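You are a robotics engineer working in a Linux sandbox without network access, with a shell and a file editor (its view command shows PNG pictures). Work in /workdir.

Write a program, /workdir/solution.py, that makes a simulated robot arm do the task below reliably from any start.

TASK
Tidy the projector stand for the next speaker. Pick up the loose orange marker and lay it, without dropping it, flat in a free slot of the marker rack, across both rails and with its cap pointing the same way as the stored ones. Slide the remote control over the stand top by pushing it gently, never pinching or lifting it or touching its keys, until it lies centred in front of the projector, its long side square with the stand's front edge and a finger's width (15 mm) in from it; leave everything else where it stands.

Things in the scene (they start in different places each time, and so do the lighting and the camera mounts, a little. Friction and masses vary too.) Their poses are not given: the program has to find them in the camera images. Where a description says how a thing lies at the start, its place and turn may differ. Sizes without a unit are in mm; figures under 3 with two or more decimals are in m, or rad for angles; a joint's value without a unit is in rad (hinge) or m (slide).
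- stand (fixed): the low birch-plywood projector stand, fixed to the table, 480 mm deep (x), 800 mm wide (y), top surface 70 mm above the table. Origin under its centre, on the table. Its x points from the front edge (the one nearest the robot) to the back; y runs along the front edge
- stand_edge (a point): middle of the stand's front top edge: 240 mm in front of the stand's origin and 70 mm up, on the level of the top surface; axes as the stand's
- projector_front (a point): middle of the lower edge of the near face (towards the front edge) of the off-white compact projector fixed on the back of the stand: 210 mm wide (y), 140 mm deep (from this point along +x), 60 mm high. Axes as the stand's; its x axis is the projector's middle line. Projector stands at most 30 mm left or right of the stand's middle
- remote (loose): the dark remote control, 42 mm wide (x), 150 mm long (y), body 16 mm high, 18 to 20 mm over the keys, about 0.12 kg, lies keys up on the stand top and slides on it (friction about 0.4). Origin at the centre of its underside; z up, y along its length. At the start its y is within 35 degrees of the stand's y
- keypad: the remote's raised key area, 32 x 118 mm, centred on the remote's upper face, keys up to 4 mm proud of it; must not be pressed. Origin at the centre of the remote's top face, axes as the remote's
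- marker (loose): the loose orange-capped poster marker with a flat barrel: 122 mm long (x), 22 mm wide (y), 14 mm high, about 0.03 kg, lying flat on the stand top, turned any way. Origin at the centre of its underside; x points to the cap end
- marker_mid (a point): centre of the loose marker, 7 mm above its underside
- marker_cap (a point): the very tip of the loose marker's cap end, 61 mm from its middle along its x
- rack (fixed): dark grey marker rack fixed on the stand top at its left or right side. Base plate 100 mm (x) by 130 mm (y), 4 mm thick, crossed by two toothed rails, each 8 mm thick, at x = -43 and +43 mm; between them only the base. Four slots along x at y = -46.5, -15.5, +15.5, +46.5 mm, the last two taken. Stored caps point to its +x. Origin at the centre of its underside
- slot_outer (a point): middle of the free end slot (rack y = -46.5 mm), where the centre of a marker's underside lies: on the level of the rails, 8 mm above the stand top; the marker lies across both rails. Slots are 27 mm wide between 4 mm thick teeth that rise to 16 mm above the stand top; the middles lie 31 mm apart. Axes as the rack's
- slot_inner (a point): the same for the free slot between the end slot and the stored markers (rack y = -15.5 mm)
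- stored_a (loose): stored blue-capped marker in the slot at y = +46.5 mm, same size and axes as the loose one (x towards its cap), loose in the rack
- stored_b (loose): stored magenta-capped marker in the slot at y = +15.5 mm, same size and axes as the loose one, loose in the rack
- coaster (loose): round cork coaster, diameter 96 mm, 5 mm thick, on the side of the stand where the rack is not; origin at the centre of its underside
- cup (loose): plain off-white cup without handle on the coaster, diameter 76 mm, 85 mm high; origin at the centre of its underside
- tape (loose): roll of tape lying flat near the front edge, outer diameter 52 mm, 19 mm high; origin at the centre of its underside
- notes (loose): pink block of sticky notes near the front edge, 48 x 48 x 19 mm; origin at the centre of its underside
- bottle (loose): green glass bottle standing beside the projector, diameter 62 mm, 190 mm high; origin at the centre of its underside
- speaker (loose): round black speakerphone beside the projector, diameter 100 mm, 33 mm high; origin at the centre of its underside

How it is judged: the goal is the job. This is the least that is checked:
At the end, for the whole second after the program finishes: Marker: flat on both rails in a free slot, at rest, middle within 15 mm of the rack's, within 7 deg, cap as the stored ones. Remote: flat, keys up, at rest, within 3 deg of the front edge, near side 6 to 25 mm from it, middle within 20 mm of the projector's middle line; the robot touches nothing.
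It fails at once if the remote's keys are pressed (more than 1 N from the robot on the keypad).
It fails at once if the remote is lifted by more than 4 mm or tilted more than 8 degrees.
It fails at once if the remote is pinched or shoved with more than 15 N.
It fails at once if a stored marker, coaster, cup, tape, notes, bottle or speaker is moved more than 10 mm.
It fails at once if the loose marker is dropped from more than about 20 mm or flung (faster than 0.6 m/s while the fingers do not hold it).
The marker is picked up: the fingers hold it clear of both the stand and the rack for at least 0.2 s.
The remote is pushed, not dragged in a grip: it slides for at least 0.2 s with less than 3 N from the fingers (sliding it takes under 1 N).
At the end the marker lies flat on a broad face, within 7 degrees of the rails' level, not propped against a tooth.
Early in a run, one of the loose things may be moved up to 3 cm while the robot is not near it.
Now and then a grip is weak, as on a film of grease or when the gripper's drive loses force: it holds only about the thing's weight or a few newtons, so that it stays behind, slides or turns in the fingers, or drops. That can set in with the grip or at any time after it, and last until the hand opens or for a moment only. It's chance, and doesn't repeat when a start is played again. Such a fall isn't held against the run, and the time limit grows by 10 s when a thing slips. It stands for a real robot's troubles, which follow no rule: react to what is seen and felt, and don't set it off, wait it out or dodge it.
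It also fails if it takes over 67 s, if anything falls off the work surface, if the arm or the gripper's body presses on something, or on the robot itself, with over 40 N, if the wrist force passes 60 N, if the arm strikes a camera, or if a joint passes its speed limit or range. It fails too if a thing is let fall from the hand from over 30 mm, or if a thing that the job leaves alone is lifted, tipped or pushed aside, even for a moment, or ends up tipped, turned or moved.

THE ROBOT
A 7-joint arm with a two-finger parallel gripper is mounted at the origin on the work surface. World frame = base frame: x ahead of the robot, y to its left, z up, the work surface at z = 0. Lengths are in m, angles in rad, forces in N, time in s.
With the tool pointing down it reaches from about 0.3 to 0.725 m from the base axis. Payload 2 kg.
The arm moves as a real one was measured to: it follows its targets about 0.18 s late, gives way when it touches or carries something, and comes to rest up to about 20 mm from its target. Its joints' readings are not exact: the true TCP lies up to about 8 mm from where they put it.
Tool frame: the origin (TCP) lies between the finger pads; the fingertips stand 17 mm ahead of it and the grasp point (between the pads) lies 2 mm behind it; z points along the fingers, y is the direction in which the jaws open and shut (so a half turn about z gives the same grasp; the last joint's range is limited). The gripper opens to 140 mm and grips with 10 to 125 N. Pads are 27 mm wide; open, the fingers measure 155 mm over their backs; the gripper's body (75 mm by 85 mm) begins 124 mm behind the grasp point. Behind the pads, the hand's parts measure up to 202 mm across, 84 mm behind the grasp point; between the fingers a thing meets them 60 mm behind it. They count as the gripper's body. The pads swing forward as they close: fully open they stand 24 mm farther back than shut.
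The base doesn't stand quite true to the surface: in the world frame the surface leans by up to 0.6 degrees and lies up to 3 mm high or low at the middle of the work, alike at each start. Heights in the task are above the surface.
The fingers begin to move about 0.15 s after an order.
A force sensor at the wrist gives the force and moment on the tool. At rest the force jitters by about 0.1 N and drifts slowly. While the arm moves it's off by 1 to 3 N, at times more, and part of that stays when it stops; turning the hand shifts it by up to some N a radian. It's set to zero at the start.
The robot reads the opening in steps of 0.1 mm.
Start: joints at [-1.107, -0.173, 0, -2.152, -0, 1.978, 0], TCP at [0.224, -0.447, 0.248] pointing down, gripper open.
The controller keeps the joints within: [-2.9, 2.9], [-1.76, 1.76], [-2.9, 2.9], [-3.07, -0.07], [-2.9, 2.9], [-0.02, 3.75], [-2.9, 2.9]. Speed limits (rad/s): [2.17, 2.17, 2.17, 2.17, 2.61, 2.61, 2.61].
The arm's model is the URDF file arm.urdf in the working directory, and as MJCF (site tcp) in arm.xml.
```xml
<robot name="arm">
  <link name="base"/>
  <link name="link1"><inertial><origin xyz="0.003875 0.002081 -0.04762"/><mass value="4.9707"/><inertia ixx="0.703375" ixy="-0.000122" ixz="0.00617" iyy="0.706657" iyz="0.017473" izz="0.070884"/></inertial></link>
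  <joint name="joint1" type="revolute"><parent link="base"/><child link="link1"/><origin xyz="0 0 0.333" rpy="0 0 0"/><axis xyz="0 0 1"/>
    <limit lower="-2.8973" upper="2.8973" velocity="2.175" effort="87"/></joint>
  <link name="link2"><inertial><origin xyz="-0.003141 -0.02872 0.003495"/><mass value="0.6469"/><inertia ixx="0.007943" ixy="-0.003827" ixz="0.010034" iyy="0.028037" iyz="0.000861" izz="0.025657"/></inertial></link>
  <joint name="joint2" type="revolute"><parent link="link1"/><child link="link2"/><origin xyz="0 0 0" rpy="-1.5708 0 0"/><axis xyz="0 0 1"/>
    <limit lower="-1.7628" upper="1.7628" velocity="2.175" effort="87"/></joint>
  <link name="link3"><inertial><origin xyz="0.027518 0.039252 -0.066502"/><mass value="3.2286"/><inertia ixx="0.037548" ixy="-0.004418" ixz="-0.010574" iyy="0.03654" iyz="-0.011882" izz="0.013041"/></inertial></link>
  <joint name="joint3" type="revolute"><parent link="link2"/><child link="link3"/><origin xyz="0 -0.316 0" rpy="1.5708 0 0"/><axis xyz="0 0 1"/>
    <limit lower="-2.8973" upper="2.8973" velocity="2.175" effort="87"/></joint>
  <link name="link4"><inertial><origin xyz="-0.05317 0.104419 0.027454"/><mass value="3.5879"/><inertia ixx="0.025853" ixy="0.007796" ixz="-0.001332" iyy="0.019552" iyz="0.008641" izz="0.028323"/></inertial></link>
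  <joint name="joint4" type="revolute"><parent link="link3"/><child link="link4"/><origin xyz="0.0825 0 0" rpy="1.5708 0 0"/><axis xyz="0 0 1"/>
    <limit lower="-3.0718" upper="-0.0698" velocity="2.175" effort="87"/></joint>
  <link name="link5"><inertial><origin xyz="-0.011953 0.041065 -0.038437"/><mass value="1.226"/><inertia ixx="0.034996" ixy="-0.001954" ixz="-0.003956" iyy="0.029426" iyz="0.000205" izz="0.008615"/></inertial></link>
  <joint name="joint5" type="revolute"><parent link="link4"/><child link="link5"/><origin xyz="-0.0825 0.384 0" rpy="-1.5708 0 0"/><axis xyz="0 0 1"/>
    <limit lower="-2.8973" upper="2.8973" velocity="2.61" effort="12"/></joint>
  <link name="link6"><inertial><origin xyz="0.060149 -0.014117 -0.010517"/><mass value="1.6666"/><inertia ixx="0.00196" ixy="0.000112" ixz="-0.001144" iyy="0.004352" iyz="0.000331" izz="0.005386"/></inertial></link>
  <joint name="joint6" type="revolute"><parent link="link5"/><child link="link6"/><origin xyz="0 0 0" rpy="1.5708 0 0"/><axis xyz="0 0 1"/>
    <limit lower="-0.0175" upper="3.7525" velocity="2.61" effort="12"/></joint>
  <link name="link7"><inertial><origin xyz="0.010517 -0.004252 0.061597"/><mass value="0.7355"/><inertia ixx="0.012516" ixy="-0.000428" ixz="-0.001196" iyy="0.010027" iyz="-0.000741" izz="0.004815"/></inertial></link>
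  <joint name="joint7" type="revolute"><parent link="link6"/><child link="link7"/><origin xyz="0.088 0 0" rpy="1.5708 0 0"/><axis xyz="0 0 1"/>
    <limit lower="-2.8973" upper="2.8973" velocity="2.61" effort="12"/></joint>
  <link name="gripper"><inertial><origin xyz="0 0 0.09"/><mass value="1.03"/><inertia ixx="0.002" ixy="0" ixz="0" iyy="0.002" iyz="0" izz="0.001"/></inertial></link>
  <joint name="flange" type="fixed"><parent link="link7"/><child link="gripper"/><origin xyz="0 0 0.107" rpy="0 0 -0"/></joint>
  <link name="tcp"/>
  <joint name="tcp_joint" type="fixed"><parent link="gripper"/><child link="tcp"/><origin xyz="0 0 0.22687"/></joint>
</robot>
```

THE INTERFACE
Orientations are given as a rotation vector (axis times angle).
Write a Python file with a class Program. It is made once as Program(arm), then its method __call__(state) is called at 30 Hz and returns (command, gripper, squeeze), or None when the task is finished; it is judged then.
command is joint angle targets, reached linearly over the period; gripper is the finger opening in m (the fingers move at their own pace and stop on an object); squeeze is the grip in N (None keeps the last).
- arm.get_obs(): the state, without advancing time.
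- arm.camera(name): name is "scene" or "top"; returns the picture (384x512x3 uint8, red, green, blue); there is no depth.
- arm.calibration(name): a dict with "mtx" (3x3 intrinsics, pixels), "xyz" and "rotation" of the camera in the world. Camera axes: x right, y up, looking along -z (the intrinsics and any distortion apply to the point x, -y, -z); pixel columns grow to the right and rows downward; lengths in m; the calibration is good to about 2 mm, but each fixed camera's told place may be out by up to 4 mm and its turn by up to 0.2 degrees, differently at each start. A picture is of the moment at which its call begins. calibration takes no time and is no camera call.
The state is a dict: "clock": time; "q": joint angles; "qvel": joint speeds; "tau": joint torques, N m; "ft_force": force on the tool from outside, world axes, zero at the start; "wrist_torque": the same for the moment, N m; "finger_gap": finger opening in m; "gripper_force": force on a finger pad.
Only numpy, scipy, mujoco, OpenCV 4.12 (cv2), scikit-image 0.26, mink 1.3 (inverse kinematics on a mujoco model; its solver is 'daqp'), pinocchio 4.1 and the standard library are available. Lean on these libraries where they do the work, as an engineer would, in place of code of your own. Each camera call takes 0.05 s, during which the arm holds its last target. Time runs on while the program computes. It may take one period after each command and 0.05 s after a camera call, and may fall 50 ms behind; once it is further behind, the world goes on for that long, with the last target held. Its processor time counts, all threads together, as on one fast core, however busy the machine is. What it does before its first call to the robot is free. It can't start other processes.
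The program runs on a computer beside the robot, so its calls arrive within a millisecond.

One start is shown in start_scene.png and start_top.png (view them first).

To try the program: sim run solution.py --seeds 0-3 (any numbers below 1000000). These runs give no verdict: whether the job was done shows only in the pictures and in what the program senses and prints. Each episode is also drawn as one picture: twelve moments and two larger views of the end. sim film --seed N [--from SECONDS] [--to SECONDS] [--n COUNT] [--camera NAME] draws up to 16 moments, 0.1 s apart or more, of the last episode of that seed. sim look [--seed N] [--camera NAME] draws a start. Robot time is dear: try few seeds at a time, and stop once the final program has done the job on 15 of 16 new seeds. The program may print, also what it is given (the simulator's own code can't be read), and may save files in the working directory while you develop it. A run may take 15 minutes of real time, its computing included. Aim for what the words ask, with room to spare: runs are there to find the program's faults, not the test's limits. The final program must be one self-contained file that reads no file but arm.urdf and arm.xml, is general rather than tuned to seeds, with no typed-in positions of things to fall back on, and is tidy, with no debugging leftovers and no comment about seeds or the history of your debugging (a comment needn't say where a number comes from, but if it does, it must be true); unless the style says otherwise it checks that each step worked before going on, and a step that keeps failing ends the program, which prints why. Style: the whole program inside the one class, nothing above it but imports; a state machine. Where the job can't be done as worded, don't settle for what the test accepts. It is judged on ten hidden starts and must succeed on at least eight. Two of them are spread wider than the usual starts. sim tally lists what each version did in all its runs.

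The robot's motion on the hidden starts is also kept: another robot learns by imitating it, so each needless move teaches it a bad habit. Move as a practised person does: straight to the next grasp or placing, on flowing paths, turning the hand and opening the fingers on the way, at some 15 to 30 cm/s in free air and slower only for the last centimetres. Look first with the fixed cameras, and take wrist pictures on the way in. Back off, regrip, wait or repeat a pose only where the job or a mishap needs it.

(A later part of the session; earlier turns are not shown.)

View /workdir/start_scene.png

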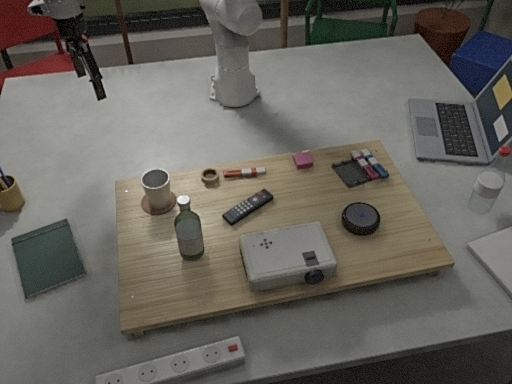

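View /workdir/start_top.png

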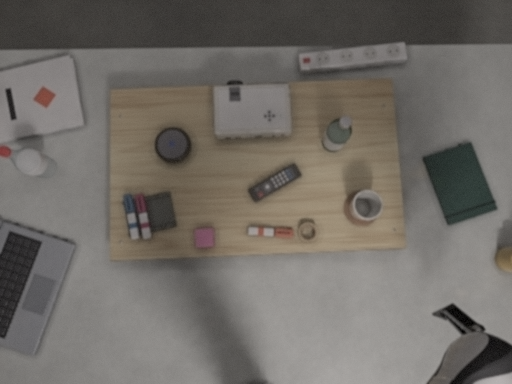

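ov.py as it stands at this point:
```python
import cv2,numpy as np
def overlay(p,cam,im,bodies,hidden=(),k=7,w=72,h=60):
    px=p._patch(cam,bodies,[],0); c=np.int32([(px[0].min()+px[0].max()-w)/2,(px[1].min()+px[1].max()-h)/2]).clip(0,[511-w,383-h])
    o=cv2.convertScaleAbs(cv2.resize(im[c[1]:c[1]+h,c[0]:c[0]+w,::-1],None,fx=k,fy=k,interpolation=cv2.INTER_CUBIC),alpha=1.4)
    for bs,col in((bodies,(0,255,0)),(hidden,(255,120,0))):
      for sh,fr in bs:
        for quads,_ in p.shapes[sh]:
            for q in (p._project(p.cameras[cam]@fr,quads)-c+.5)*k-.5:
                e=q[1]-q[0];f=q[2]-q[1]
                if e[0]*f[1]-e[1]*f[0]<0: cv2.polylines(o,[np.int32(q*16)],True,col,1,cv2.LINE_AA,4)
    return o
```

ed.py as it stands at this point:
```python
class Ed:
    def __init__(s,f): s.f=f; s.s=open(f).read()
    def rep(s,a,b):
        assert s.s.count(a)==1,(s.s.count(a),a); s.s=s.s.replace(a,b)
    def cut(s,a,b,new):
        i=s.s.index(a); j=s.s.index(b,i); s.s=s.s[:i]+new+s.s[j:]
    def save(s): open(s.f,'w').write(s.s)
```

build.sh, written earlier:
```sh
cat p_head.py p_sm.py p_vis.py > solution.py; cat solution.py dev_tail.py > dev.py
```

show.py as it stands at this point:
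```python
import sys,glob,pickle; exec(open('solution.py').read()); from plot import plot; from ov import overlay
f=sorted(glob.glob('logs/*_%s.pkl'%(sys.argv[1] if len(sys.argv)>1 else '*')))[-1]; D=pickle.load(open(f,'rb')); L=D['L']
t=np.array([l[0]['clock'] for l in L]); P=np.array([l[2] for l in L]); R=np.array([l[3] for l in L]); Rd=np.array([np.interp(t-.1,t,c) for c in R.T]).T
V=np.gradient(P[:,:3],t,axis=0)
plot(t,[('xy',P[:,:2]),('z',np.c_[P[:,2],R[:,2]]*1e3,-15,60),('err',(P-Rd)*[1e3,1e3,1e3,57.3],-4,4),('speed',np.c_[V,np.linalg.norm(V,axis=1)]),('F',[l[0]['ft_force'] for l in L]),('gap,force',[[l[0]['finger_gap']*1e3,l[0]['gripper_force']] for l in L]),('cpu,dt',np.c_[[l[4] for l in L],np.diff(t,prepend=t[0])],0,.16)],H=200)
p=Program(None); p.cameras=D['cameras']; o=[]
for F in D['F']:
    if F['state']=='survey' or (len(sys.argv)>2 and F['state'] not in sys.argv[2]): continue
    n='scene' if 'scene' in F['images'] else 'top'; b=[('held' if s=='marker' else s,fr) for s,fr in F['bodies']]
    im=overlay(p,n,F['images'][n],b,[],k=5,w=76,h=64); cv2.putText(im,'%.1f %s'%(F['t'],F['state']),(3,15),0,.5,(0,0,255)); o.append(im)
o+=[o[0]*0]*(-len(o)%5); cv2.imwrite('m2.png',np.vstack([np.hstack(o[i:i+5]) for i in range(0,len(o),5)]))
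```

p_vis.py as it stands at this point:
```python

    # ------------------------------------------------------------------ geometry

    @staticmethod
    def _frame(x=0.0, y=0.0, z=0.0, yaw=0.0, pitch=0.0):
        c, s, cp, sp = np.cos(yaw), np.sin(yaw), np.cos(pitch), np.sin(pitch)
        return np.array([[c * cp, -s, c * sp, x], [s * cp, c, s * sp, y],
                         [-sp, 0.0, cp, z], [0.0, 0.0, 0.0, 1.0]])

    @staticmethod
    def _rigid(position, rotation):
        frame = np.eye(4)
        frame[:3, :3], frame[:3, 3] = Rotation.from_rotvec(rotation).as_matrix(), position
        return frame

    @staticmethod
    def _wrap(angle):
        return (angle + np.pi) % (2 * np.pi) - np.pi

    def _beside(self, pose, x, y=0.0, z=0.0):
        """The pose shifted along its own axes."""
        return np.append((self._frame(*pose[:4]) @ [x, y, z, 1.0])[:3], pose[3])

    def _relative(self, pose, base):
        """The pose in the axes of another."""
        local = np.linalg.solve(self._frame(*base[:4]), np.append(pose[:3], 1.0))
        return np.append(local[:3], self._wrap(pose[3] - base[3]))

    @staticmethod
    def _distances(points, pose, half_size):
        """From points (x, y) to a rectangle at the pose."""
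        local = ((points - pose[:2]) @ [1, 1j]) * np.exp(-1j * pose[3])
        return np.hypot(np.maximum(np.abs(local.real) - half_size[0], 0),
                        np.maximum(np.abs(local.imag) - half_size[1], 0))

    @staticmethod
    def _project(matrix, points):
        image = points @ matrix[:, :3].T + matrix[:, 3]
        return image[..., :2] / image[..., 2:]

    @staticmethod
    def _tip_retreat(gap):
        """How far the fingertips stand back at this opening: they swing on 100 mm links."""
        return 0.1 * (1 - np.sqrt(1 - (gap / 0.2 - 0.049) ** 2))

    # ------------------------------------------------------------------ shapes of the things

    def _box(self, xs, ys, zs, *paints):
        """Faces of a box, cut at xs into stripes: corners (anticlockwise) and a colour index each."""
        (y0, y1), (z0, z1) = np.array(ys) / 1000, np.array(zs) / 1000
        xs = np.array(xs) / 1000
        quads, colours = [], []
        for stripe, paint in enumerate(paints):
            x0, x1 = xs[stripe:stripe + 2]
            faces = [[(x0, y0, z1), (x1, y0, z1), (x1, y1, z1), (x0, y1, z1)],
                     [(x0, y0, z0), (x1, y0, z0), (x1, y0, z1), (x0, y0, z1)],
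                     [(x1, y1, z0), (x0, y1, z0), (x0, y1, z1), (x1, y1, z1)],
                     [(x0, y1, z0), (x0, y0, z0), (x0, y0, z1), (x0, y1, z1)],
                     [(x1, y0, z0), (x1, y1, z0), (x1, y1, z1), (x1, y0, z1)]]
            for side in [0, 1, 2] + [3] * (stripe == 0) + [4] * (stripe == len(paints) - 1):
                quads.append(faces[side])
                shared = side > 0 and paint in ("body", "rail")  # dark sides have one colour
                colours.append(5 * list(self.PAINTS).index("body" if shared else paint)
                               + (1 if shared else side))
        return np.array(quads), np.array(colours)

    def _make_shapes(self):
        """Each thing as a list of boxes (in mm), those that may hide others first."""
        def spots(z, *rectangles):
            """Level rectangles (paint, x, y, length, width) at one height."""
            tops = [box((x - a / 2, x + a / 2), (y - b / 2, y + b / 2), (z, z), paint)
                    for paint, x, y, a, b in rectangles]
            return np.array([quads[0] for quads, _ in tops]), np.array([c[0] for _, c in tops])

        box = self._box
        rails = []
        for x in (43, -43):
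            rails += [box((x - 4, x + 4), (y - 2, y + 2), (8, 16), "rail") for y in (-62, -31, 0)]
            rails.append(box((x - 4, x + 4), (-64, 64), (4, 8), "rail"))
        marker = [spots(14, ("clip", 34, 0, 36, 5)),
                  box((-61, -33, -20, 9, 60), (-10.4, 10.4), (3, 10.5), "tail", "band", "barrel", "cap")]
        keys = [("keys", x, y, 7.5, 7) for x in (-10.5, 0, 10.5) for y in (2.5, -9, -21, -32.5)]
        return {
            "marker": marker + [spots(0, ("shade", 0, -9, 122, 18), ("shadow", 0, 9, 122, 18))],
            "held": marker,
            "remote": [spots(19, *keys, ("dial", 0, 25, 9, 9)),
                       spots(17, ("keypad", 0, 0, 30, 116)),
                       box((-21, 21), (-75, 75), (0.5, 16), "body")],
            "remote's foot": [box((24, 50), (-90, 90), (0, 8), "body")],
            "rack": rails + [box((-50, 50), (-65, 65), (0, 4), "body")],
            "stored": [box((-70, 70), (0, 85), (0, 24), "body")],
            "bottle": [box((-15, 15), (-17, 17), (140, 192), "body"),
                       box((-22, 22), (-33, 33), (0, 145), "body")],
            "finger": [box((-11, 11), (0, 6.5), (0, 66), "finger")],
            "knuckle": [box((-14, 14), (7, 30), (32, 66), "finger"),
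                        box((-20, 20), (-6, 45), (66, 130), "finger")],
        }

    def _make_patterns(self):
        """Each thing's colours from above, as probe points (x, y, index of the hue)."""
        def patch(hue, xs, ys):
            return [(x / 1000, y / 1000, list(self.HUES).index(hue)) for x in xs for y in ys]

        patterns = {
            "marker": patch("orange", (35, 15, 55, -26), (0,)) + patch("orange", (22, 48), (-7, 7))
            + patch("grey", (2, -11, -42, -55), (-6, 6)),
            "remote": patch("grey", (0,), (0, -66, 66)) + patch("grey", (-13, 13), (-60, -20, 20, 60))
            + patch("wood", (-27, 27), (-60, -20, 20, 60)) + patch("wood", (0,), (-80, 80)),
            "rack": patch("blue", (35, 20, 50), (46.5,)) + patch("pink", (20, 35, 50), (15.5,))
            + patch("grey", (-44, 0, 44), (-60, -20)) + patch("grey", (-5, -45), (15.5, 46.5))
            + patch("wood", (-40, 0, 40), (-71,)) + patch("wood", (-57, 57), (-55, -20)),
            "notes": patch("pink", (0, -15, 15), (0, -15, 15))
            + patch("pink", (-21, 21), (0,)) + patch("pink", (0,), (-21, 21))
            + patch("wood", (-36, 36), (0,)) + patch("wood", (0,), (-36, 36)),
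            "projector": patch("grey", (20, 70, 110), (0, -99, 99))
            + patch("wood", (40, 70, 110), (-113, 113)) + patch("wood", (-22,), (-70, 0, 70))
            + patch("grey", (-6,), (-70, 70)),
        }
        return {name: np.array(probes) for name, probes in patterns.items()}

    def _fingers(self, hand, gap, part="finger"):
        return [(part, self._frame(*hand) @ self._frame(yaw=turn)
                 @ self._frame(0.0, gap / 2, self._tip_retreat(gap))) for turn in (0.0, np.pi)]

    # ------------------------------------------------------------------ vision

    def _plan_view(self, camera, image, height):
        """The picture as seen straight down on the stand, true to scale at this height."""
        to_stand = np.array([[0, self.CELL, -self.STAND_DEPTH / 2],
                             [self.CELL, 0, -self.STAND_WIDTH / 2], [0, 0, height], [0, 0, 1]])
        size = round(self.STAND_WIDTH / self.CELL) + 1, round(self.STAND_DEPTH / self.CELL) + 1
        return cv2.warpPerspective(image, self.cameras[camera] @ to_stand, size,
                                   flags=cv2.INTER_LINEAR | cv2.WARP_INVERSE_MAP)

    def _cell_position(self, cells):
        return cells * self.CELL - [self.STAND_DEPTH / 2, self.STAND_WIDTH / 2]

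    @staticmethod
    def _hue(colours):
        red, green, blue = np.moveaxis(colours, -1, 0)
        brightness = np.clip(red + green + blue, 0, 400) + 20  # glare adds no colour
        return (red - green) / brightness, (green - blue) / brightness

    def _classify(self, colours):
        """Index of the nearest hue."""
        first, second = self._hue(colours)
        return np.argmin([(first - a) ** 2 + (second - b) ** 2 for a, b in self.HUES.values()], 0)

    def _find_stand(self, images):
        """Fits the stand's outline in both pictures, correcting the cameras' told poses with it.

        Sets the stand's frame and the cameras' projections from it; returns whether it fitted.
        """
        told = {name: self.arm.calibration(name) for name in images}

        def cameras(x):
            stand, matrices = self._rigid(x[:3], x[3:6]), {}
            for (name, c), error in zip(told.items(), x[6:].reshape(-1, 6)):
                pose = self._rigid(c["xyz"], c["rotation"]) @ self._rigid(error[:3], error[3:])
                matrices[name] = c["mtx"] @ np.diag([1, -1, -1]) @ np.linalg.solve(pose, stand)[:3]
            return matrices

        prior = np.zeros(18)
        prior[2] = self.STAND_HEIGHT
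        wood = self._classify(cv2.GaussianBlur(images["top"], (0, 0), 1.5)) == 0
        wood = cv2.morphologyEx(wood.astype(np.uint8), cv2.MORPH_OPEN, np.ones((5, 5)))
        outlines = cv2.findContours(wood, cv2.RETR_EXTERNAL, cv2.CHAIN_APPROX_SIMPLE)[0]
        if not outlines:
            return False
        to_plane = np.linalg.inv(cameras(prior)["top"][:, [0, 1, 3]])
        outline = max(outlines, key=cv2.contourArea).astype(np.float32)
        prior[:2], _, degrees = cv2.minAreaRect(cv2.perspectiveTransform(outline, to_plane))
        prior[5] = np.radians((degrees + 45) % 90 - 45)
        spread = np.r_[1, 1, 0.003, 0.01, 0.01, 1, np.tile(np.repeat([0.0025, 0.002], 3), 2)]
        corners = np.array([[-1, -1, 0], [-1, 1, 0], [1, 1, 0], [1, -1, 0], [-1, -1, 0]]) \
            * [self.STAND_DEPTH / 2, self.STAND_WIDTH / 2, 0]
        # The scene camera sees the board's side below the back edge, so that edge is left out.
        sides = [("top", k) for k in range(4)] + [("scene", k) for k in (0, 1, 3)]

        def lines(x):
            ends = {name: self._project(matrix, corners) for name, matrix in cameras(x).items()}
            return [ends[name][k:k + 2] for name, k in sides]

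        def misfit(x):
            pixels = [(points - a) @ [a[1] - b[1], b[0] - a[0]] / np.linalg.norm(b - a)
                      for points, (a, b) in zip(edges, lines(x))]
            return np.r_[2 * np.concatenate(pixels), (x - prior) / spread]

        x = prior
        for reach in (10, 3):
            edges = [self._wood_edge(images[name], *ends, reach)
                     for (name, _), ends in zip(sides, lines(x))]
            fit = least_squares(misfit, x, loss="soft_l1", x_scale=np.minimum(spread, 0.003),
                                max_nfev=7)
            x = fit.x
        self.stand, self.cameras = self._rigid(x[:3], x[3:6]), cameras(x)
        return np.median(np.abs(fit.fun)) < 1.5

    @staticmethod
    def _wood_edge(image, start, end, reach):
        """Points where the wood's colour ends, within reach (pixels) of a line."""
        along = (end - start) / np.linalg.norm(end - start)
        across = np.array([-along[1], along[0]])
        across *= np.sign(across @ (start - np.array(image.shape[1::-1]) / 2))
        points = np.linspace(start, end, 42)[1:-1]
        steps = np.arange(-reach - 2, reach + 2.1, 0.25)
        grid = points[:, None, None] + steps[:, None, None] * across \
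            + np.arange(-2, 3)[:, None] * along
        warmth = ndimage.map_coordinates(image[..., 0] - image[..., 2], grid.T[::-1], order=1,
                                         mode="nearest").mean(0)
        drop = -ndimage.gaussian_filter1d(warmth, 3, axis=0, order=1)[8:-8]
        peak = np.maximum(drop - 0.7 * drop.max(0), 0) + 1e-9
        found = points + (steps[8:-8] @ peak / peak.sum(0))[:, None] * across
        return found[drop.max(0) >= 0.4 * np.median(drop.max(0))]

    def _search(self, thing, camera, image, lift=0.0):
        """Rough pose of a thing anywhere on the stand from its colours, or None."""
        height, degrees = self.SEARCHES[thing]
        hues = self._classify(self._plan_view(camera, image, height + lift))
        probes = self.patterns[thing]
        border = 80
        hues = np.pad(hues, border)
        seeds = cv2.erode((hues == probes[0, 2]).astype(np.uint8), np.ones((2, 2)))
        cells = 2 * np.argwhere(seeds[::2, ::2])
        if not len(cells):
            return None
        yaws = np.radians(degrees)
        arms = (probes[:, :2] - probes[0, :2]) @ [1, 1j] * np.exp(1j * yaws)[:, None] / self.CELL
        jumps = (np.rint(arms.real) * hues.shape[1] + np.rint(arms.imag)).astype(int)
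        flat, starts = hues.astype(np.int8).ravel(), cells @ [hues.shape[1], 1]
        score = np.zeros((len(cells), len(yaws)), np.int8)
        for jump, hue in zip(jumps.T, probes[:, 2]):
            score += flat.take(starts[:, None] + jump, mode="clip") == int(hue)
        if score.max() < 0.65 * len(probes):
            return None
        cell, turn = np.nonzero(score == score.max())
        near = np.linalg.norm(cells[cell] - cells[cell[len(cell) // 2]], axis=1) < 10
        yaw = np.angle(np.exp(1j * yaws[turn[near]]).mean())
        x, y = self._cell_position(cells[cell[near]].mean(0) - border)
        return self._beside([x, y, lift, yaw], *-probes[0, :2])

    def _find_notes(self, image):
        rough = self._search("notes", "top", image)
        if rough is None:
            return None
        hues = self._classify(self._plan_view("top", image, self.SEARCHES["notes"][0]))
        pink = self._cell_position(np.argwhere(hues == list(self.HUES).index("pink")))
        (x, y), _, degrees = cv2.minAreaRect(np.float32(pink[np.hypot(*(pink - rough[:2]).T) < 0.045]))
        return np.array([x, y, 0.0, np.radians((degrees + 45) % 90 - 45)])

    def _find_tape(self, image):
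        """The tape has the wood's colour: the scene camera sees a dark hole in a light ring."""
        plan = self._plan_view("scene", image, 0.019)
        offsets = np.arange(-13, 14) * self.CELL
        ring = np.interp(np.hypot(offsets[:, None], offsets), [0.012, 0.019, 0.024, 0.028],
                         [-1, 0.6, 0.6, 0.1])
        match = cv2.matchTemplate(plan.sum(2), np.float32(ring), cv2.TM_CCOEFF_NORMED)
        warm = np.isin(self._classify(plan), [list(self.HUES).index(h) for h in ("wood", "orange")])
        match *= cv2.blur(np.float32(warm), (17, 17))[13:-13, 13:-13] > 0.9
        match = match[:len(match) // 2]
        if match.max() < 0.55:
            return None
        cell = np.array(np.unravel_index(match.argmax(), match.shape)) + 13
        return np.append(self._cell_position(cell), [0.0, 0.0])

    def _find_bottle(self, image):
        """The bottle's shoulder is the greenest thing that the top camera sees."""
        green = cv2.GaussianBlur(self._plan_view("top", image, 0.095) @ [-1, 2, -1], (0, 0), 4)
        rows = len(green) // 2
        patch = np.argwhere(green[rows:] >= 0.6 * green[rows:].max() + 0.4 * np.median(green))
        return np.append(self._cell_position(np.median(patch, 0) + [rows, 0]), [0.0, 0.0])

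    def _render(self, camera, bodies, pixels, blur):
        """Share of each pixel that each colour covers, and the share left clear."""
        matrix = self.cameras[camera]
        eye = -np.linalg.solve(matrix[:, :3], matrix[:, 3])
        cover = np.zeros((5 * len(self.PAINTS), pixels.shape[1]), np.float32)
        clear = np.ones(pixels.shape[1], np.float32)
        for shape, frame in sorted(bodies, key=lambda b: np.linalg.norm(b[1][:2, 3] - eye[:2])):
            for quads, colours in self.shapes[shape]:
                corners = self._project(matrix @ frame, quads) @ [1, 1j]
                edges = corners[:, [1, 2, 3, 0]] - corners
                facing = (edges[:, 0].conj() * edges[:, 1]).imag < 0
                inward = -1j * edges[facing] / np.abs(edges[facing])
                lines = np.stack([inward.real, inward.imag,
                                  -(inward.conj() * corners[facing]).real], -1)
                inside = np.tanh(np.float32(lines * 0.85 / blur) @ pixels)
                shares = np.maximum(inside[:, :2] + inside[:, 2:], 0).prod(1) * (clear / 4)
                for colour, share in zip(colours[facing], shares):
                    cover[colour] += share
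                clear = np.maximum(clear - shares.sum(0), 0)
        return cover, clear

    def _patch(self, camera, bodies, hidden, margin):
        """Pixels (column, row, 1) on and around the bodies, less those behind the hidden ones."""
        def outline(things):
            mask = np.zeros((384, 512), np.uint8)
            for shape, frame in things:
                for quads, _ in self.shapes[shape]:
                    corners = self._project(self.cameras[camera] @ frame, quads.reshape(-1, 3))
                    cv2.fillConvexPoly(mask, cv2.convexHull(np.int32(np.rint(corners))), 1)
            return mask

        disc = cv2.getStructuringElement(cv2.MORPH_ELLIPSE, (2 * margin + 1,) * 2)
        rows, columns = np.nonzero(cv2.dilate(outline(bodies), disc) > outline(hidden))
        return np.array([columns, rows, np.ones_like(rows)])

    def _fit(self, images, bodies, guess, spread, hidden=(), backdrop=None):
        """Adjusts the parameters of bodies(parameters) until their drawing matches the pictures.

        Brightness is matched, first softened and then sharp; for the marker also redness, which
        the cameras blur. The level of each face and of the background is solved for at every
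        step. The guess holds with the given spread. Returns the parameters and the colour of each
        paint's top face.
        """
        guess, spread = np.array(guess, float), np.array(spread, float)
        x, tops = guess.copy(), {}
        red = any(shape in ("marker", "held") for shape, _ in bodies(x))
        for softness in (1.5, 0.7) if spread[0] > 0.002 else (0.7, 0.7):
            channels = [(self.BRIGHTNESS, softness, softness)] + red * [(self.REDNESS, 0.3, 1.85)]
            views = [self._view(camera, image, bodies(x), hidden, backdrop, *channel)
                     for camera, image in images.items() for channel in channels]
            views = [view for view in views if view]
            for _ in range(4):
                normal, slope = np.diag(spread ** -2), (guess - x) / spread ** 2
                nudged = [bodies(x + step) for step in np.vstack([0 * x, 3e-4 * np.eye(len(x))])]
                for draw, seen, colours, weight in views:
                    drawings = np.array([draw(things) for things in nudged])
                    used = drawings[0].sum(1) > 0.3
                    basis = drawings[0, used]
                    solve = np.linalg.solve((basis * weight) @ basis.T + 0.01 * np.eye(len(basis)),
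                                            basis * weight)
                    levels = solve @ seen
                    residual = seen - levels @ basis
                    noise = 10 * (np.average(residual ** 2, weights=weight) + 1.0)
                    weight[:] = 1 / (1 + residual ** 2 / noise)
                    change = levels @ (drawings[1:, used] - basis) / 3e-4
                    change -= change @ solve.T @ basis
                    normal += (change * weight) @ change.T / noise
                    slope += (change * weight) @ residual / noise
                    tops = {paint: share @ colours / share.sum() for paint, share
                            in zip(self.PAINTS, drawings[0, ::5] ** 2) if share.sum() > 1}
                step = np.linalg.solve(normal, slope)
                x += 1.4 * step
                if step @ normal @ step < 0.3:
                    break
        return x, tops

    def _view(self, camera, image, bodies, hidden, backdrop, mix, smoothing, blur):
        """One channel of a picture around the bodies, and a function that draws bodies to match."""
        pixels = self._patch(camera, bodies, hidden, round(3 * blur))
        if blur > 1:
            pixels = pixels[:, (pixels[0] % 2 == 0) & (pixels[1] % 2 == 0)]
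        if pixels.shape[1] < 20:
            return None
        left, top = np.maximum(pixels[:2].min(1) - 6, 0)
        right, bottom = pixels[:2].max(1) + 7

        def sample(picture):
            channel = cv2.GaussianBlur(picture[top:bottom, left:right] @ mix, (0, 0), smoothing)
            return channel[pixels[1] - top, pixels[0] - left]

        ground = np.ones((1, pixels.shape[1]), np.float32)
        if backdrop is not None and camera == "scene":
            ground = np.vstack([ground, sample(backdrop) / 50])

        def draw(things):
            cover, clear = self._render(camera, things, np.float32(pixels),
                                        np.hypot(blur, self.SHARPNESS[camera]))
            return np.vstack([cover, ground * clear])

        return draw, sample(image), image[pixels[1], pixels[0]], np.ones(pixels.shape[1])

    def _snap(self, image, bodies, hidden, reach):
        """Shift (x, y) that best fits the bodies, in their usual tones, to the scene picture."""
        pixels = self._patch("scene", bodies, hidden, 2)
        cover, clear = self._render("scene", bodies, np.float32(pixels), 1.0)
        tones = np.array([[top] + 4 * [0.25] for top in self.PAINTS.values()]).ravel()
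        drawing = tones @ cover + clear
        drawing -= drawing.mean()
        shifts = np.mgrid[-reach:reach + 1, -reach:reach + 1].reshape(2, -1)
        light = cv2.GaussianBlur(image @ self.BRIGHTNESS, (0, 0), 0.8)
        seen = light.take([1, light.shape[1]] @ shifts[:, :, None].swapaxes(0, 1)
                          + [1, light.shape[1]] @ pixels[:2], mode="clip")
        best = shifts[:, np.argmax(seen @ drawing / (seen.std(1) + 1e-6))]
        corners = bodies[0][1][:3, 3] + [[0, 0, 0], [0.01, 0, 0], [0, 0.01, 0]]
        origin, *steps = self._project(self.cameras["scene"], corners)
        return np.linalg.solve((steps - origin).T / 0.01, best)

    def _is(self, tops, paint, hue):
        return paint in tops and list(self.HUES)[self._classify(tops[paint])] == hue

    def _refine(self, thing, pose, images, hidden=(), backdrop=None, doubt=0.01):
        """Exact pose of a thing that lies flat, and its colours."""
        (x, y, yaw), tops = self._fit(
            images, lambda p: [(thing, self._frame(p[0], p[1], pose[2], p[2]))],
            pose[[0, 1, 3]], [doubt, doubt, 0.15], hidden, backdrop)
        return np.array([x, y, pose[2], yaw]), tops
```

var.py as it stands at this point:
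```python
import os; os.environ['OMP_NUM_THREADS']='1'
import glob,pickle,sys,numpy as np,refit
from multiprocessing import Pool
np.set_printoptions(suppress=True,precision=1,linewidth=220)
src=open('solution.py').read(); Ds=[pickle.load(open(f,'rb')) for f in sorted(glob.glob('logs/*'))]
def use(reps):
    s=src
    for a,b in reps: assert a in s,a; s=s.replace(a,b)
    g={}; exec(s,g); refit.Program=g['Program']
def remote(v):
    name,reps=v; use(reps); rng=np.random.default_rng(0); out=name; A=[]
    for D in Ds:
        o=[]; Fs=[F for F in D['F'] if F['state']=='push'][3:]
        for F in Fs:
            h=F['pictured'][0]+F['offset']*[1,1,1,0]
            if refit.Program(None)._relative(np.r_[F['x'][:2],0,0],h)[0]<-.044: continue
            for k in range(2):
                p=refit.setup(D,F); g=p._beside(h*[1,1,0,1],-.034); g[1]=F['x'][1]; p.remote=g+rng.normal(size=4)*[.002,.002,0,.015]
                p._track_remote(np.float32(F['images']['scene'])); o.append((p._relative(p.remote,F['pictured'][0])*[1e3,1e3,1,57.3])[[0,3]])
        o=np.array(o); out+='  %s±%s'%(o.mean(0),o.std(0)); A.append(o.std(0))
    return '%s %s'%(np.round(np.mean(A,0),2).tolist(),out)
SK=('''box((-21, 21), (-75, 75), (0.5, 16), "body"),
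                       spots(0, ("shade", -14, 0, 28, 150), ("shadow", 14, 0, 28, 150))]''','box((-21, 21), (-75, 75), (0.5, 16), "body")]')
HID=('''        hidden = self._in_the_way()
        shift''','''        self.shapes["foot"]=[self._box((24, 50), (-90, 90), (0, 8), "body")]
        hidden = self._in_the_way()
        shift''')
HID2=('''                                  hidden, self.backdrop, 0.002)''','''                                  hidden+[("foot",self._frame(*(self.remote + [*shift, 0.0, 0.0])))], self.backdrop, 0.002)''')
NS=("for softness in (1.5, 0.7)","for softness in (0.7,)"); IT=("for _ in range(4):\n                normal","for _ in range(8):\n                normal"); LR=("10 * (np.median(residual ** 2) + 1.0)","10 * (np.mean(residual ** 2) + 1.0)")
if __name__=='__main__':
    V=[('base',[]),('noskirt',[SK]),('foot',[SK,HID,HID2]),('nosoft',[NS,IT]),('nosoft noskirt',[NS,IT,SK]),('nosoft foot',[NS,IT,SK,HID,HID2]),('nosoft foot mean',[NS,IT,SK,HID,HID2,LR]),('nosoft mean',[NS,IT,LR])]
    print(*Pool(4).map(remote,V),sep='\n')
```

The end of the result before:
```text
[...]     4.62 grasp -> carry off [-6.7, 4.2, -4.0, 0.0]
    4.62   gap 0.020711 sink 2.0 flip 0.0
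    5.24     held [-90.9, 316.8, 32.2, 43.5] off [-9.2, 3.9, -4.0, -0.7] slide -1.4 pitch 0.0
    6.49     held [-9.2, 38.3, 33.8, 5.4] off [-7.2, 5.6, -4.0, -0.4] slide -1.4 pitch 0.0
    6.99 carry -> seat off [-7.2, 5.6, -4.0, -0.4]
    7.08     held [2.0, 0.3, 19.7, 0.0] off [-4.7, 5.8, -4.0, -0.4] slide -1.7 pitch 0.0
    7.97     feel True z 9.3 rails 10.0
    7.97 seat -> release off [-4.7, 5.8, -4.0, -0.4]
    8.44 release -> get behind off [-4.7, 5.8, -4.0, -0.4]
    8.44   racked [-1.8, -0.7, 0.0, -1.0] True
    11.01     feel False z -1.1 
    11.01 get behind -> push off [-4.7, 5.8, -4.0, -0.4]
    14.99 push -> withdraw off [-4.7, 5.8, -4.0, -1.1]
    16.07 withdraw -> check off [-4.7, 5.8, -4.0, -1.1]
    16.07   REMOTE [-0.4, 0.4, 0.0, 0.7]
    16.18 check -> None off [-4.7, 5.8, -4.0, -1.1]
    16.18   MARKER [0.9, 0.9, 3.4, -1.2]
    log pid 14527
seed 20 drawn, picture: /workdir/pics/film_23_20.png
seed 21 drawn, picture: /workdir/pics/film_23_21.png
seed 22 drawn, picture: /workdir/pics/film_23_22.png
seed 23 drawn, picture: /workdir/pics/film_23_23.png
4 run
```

```bash
cd /workdir; cat > zoom.py <<'E'
import sys,glob,pickle; exec(open('solution.py').read()); from ov import overlay
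o=[]
for a in sys.argv[1:]:
    pid,ts=a.split(':'); D=pickle.load(open(glob.glob('logs/*_%s.pkl'%pid)[0],'rb')); p=Program(None); p.cameras=D['cameras']
    p.shapes['x']=[]
    for t in ts.split(','):
        F=min([F for F in D['F'] if 'scene' in F['images']],key=lambda F:abs(F['t']-float(t)))
        im=overlay(p,'scene',F['images']['scene'],F['bodies'],[],k=10,w=46,h=46)
        p2=Program(None); p2.cameras=p.cameras; p2._patch=lambda *a:p._patch('scene',F['bodies'],[],0)
        o.append(np.vstack([im,overlay(p2,'scene',F['images']['scene'],[],[],k=10,w=46,h=46)])); cv2.putText(o[-1],'%s %.1f'%(pid,F['t']),(3,15),0,.6,(0,0,255),2)
o+=[o[0]*0]*(-len(o)%4); cv2.imwrite('m2.png',np.vstack([np.hstack(o[i:i+4]) for i in range(0,len(o),4)]))
E
python zoom.py 14525:7.11,7.61,9.29,18.34 14526:6.9,8.0,15.73,30.8
```

View /workdir/m2.png

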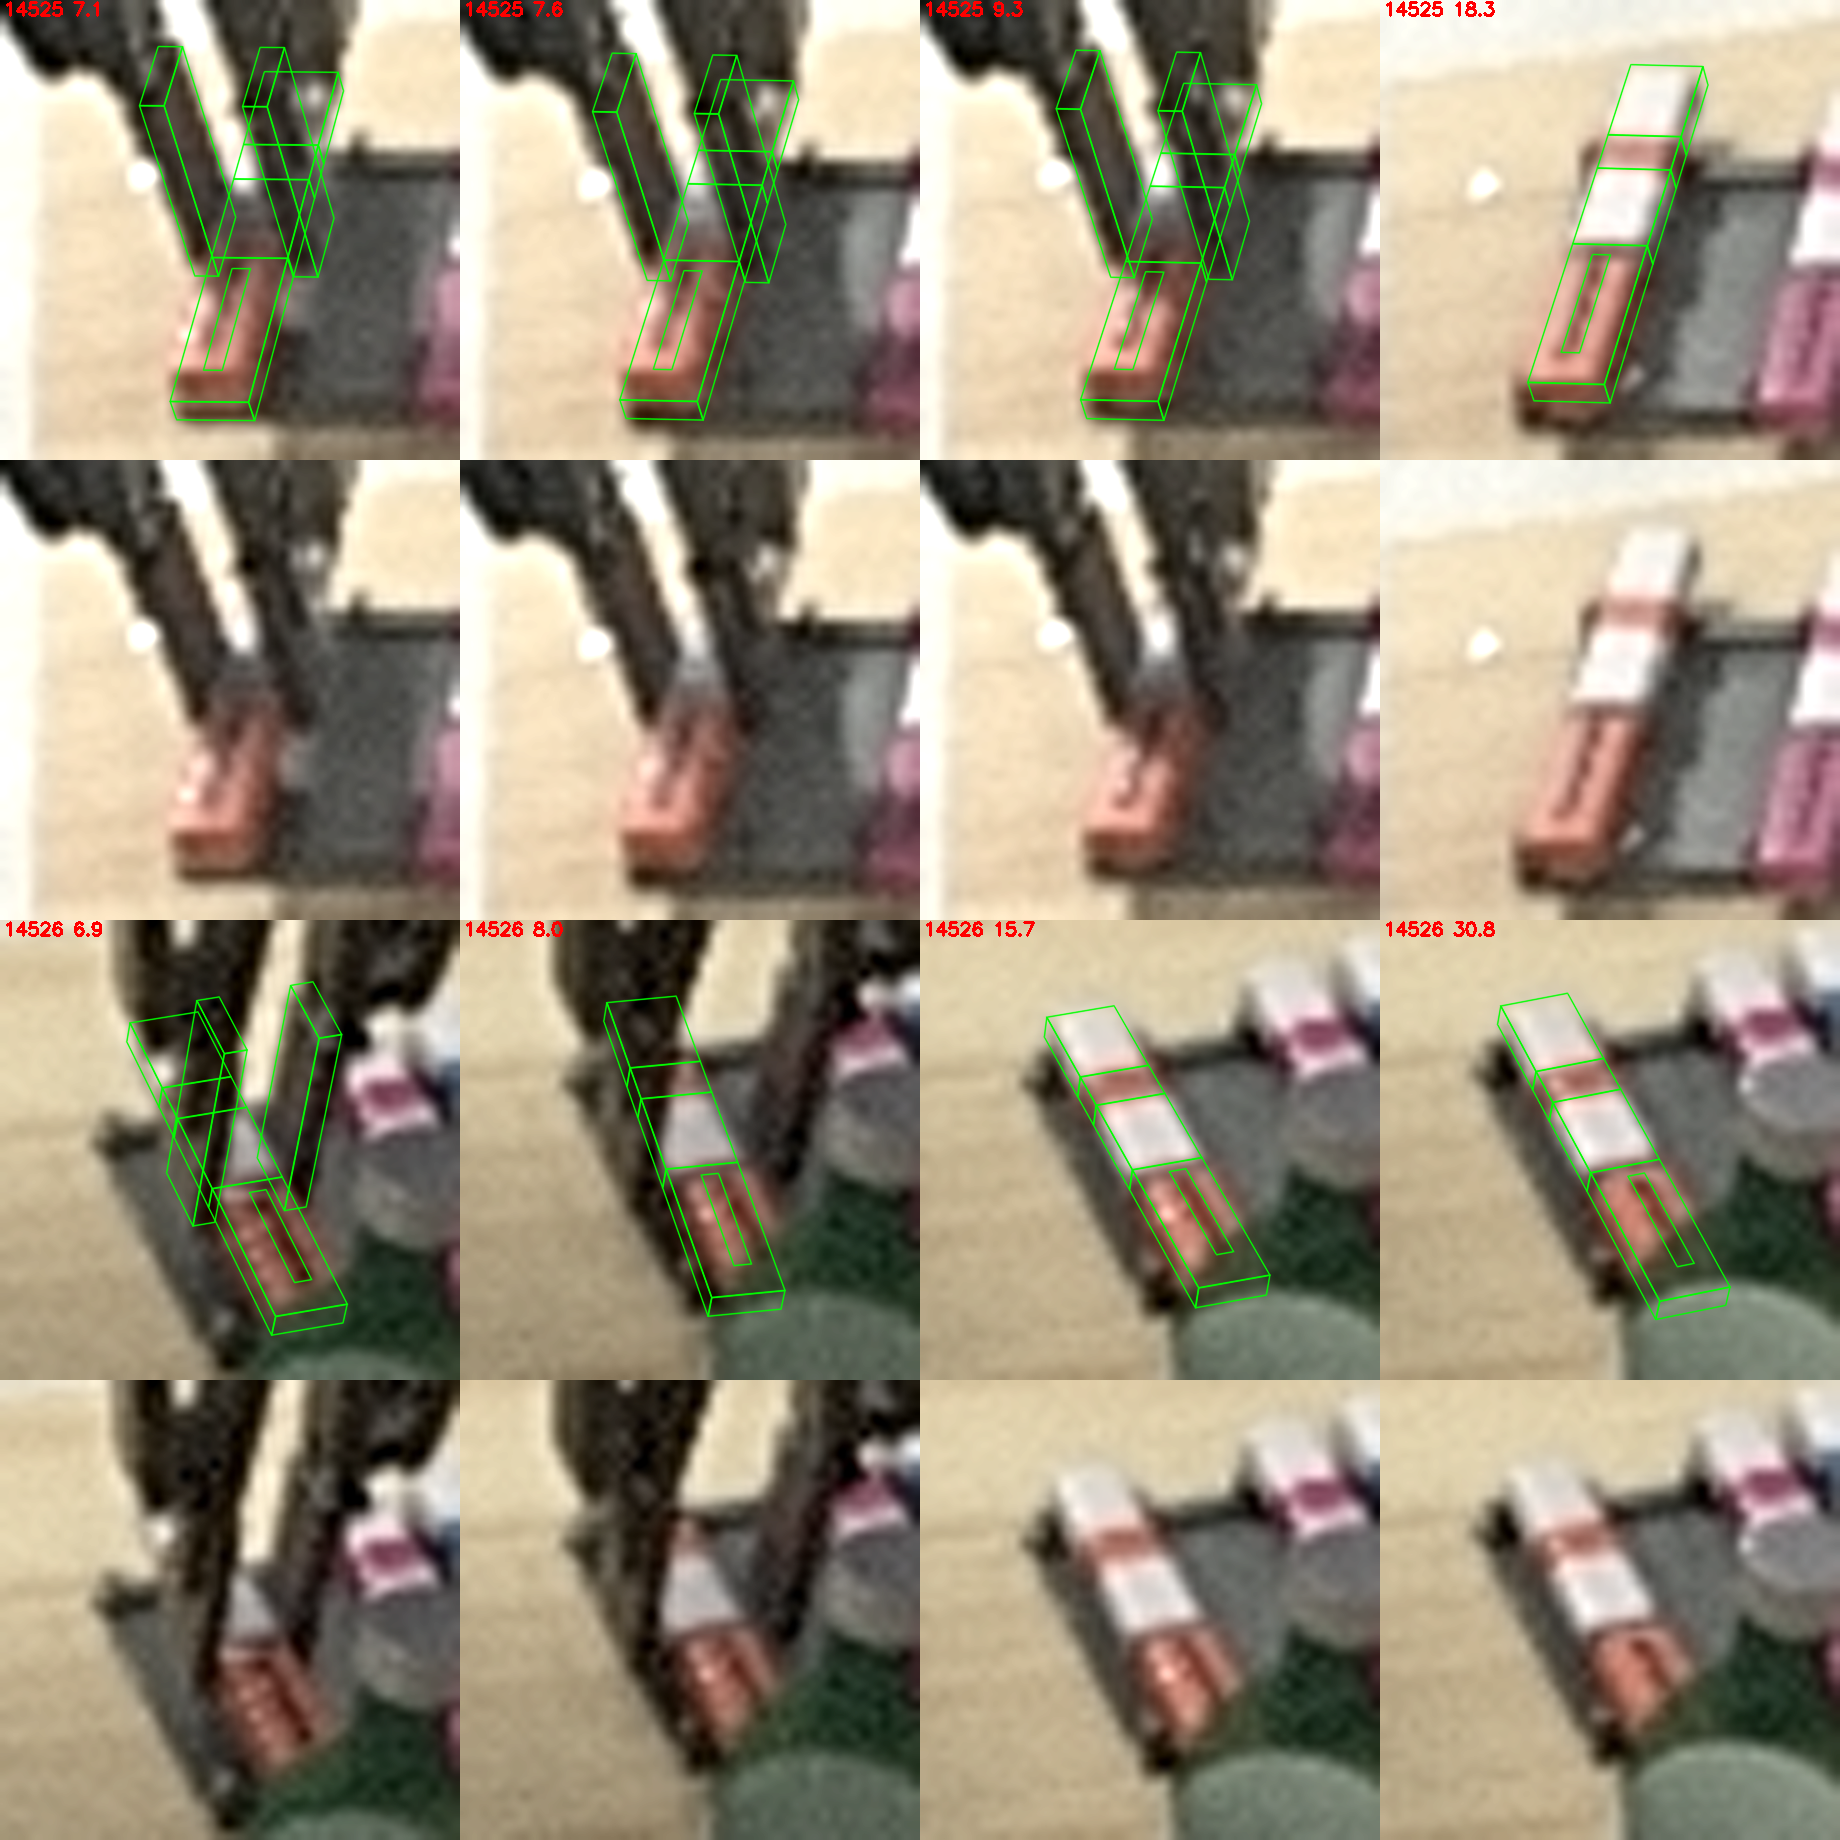

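```bash
cd /workdir; python - <<'E'
from ed import Ed
v=Ed('p_vis.py')
v.cut('    def _box(','    def _make_shapes','''    def _bar(self, xs, section, sides, *paints):
        """Faces of a bar along x with this cross-section (y, z), cut at xs into painted stripes.

        Gives each face's corners (anticlockwise) and colour index: five per paint, of which
        0 is for the top, 1 and 2 for the sides (as listed in sides) and 3 and 4 for the ends.
        """
        ends = [section[i] for i in (0, len(section) // 2 - 1, len(section) // 2, -1)]
        faces = [([(xs[0], *corner) for corner in ends], paints[0], 3),
                 ([(xs[-1], *corner) for corner in ends[::-1]], paints[-1], 4)]
        for x0, x1, paint in zip(xs, xs[1:], paints):
            faces += [([(x0, *a), (x1, *a), (x1, *b), (x0, *b)], paint, side)
                      for a, b, side in zip(section, section[1:], sides)]
        first = {paint: 5 * i for i, paint in enumerate(self.PAINTS)}
        colours = [first["body"] + 1 if side and paint in ("body", "rail")  # dark sides look alike
                   else first[paint] + side for _, paint, side in faces]
        return np.array([quad for quad, _, _ in faces]) / 1000, np.array(colours)

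''')
v.cut('        def spots(','        rails = []','''        def box(xs, ys, zs, paint):
            section = [(ys[i], zs[j]) for i, j in ((0, 0), (0, 1), (1, 1), (1, 0))]
            return self._bar(xs, section, (1, 0, 2), paint)

        def spots(z, *rectangles):
            """Level rectangles (paint, x, y, length, width) at one height."""
            tops = [box((x - a / 2, x + a / 2), (y - b / 2, y + b / 2), (z, z), paint)
                    for paint, x, y, a, b in rectangles]
            return np.array([quads[3] for quads, _ in tops]), np.array([c[3] for _, c in tops])

''')
v.cut('        marker = [spots','        keys = [','''        rounded = [(-10.5, 2), (-10.5, 10.5), (-7, 13.5), (7, 13.5), (10.5, 10.5), (10.5, 2)]
        marker = [spots(14.5, ("clip", 34, 0, 36, 5)),
                  self._bar((-61, -33, -20, 9, 60), rounded, (1, 0, 0, 0, 2),
                            "tail", "band", "barrel", "cap")]
''')
v.save()
E
sh build.sh; cat > var3.py <<'E'
from var import *
def held(v):
    name,reps=v; use(reps); out='== '+name; E=[]; Z=[]
    for D in Ds:
        Fs=D['F']; t=np.array([l[0]['clock'] for l in D['L']])
        for i,F in enumerate(Fs):
            if len(F['images'])<2 or F['state']=='survey': continue
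            p=refit.setup(D,F); p._picture=lambda c:np.float32(F['images'][c]); m=p._locate_in_space(); Z.append(m[2]*1e3-8)
            rel=[l for l in D['L'] if l[1]=='release' and l[0]['clock']<F['t']]; k=len(rel)-1
            while k and rel[k][0]['clock']-rel[k-1][0]['clock']<.2: k-=1
            told=rel[k][2]; tr=rel[k][0]['clock']; g=[G for G in Fs[:i] if G['state'] in('carry','seat') and G['t']<tr]; k=len(g)-1
            while k and not(g[k]['state']=='carry' and g[k-1]['state']=='seat'): k-=1
            out+='\n final %s |'%(p._relative(m,p.slot)*[1e3,1e3,1e3,57.3]); off=g[k]['offset'].copy(); off[3]=0; sl=0
            for G in g[k:]:
                q=refit.setup(D,G); q.offset=off; q.slide=sl; refit.drive(q._check_held()); off=q.offset.copy(); sl=q.slide
                e=(q._relative(q._beside(told+off,sl)+[0,0,0,q.flip],m)*[1e3,1e3,1,57.3])[[0,1,3]]; out+=' %s'%e
                if G['state']=='seat': E.append(e)
    return out+'\n  z %.1f±%.1f  seat err %s ± %s'%(np.mean(Z),np.std(Z),np.mean(E,0),np.std(E,0))
if __name__=='__main__':
    print(*Pool(4).map(held,[('new',[]),('shoulder dark',[('(1, 0, 0, 0, 2)','(1, 1, 0, 2, 2)'),('(-7, 13.5), (7, 13.5)','(-8.5, 13.5), (8.5, 13.5)')]),('median',[("np.average(residual ** 2, weights=weight)","np.median(residual ** 2)")]),('chroma strong',[("weights=weight) + 1.0)","weights=weight) + 1.0); k = 4 if seen.mean() < 45 else 1"),("normal += (change","normal += k * (change"),("slope += (change","slope += k * (change")])]),sep='\n')
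E
python var3.py; OMP_NUM_THREADS=1 python tv.py | tail -3
```

```text
== new
 final [-13.4   0.2   0.4  -0.2] | [-5.9 -0.4 -0.8] [ 3.7 -0.9 -1.1] [ 0.4  0.2 -0.7] [ 1.5 -0.1  0.5]
 final [ 5.4  1.5 -0.4 -0.6] | [-3.2  0.3  0.3] [-0.9  0.8 -0.2] [-3.6 -0.2 -0.7]
 final [4.3 0.5 0.2 0.5] | [-1.4  2.9  0.1] [-0.8  0.5 -0.3] [-1.7 -0.5 -1. ]
 final [ 0.9  0.2  0.4 -0.9] | [-4.9 -2.4  0.6] [-0.9  0.   0.5] [0.7 0.4 1.1]
 final [ 3.7 -1.1  0.6  0.1] | [-1.2  1.6  1.9] [-1.6  1.1  1.8] [-2.4  1.1  0.2]
 final [5.3 0.4 0.9 1.3] | [-1.7 -0.2 -0.4] [-3.5  0.  -1. ]
 final [ 6.7 -0.7  0.9 -0.6] | [-2.5  0.8  1.5] [-4.4  0.8  1. ]
 final [ 6.8 -0.7  1.1 -0.8] | [-2.7  0.8  1.7] [-4.5  0.9  1.2]
 final [-9.8 -0.7  1.4  0.1] | [-5.8 -3.8 -1.5] [-2.5 -1.3 -0.6] [ 8.5  1.1 -0.4] [ 9.7  1.2 -0.5] [10.2  1.2 -0.4] [10.6  0.2 -1.4] [12.2  1.8 -1.6]
 final [-6.2 -1.   1.4  0.4] | [8.9 1.6 0.2] [ 8.5  1.4 -1.1]
 final [-3.3 -1.7  1.2  0.7] | [ 4.8  2.4 -0.3] [ 6.2  2.  -1.5]
 final [-2.7 -1.6  1.3  0.7] | [ 6.8  2.1 -1.2] [ 6.5  1.9 -2.4] [ 5.6  2.1 -2.3]
 final [-3.3 -1.2  1.2 -0. ] | [ 6.3  1.6 -0.6] [ 7.8  2.3 -1.4] [ 6.8  1.7 -1.5]
  z 0.8±0.5  seat err [ 3.6  0.9 -0.6] ± [5.8 0.8 1. ]
== shoulder dark
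 final [-13.4  -0.8   0.7  -0. ] | [-6.2 -0.4 -1.3] [ 6.7 -0.2 -0.7] [ 0.8  0.5 -0.8] [ 1.2  0.6 -0.8]
 final [ 5.4 -1.2  0.8 -2.5] | [-1.4  3.5  1.8] [-0.7  3.8  1.5] [-3.6  2.6  0.7]
 final [ 4.   2.1  0.3 -0.5] | [-0.5  1.1  0.5] [ 0.5 -0.7 -0.3] [-1.2 -2.1 -0.1]
 final [ 0.1  1.7 -0.9 -0.6] | [-4.1 -3.9  0.2] [ 0.1 -1.4  1.4] [ 2.7 -0.5  1.9]
 final [ 4.7  0.4  2.8 -2.7] | [-2.  -0.1  4.6] [-2.3 -0.6  4.9] [-4.6 -0.1  3.2]
 final [5.  2.4 0.6 1.4] | [-1.6 -1.9 -0.3] [-3.1 -1.8 -1.1]
 final [ 6.4  1.5  0.3 -0.6] | [-2.7 -1.1  1.2] [-4.  -1.1  0.8]
 final [ 6.4  1.5  0.2 -0.5] | [-2.7 -1.1  1.2] [-4.  -1.2  0.7]
 final [-10.2   1.2   0.8  -0.3] | [-3.9 -5.4 -0.6] [-2.  -2.9  0.2] [10.4 -0.2  0.6] [11.   0.4  1. ] [11.7  0.3  1. ] [11.6 -0.4  0.1] [13.3  0.7  0.3]
 final [-6.5  0.8  0.8 -0.3] | [ 9.9 -0.3  0.6] [9.4 0.1 0.1]
 final [-3.5  0.4  1.   0. ] | [ 7.9  0.6 -0.3] [ 7.6  0.5 -0. ]
 final [-2.9 -0.1  1.  -0. ] | [ 7.   0.4 -0.8] [ 6.9  0.3 -2.1] [ 6.3  0.4 -0.9]
 final [-3.5  1.1  1.  -0.7] | [ 6.5 -0.8 -0.5] [ 8.2 -0.1 -1.4] [ 7.1 -0.1 -0.4]
  z 0.7±0.8  seat err [ 4.2 -0.1  0.4] ± [6.4 1.  1. ]
== median
 final [-13.4   0.2   0.2  -0.2] | [-7.3 -0.9 -0.9] [ 7.5 -1.   0. ] [ 1.3 -0.3  0.6] [ 1.4 -0.2  0.8]
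 final [ 4.6  2.  -1.7  0.5] | [-2.3  0.3 -1.5] [ 0.   0.3 -1.4] [-3.3 -0.7 -3.1]
 final [ 4.1  0.7 -0.1  0.5] | [-0.8  2.9 -0.6] [-0.7  0.4 -0.3] [-1.4 -0.6 -1.1]
 final [ 0.9  0.3  0.4 -0.8] | [-4.8 -2.5  0.5] [-1.  -0.3  0.5] [0.8 0.4 1.1]
 final [ 4.  -1.2  1.  -0.4] | [-2.1  1.7  2.2] [-2.6  1.2  2.6] [-4.1  1.   0. ]
 final [5.1 0.7 0.6 1.4] | [-2.2 -0.4 -0.9] [-3.8 -0.4 -1. ]
 final [ 6.6 -0.4  0.6 -0.3] | [-3.   0.6  0.7] [-4.8  0.5  0.8]
 final [ 6.6 -0.4  0.5 -0.2] | [-3.   0.6  0.6] [-4.8  0.5  0.7]
 final [-9.9  0.2  1.7  0.2] | [-5.6 -4.7 -1.6] [-2.6 -1.6 -1.3] [ 8.1  0.6 -0.9] [ 9.7  0.2 -0.8] [10.5  0.  -0.5] [10.1 -1.3 -0.6] [12.  -0.4  0.1]
 final [-6.3  0.1  1.8  0.4] | [6.1 0.1 1.3] [ 8.5  0.2 -0.8]
 final [-3.4 -0.5  1.7  0.8] | [ 3.9  1.1 -0.2] [ 6.8  1.1 -1.4]
 final [-2.8 -0.6  1.8  1. ] | [ 4.8  0.5 -0.6] [ 6.1  0.5 -2.2] [ 6.3  0.2 -1.9]
 final [-3.3  0.1  1.7  0.2] | [ 4.6 -0.3 -0.8] [ 7.6  0.7 -1.3] [ 7.1  0.1 -1.1]
  z 0.8±1.0  seat err [ 3.5  0.1 -0.6] ± [6.  0.6 1. ]
== chroma strong
 final [-12.8   0.   -0.1  -0.2] | [-5.2  0.2 -1.5] [ 6.8 -0.9 -0.4] [ 1.1  0.7 -0.4] [ 1.1  0.5 -0.1]
 final [ 5.7  1.6 -1.   0.2] | [-8.5 -5.1 -0.6] [-0.5 -0.1 -0.8] [ 1.2 -0.7  0.2]
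 final [ 4.6  1.1 -1.2  1.1] | [ 0.   2.3 -2. ] [ 0.5  0.9 -2. ] [ 0.9  0.2 -3.6]
 final [ 2.1 -0.1  1.4 -0.5] | [-2.7 -1.9  1. ] [-1.6 -0.   0.6] [0.6 0.2 0.6]
 final [ 4.7 -1.3  1.4 -0.6] | [0.4 1.9 1.9] [-1.4  1.3  1. ] [-1.1  1.5  0.3]
 final [6.  0.2 1.3 0.6] | [0.4 0.2 0.8] [0.2 0.3 0.3]
 final [ 7.2 -0.6  0.9 -0.7] | [-0.5  0.7  1.9] [-1.4  0.8  1.7]
 final [ 7.2 -0.5  0.9 -0.7] | [-0.5  0.7  1.9] [-1.4  0.8  1.7]
 final [-10.2  -2.   -0.5  -1.9] | [-5.3 -2.6  0.3] [-0.6  0.6  1.8] [5.4 2.7 3.1] [10.4  2.1  1.4] [9.6 1.9 1.3] [10.8  1.   1.2] [13.3  1.9  1.6]
 final [-6.9 -2.3 -0.8 -2.2] | [10.6  2.1  2.3] [8.  1.5 1.3]
 final [-3.9 -2.3 -0.4 -1.4] | [8.  1.7 0.3] [6.9 1.4 0.4]
 final [-3.4 -2.2 -0.5 -1.8] | [7.5 1.4 0.6] [6.5 1.4 0. ] [6.7 1.2 0.7]
 final [-3.9 -2.  -0.6 -2.3] | [7.1 1.3 1.2] [8.3 2.1 1. ] [7.6 1.7 1.1]
  z 0.1±0.9  seat err [4.6 1.1 0.8] ± [4.7 0.8 1.3]
marker [-0.22 -0.48  0.    0.02] [0.71 1.58 0.   0.67]
remote [ 0.8   0.05  0.   -0.03] [1.59 0.66 0.   0.56]
rack [ 1.28 -0.99  0.    0.02] [2.15 0.55 0.   0.39]
```

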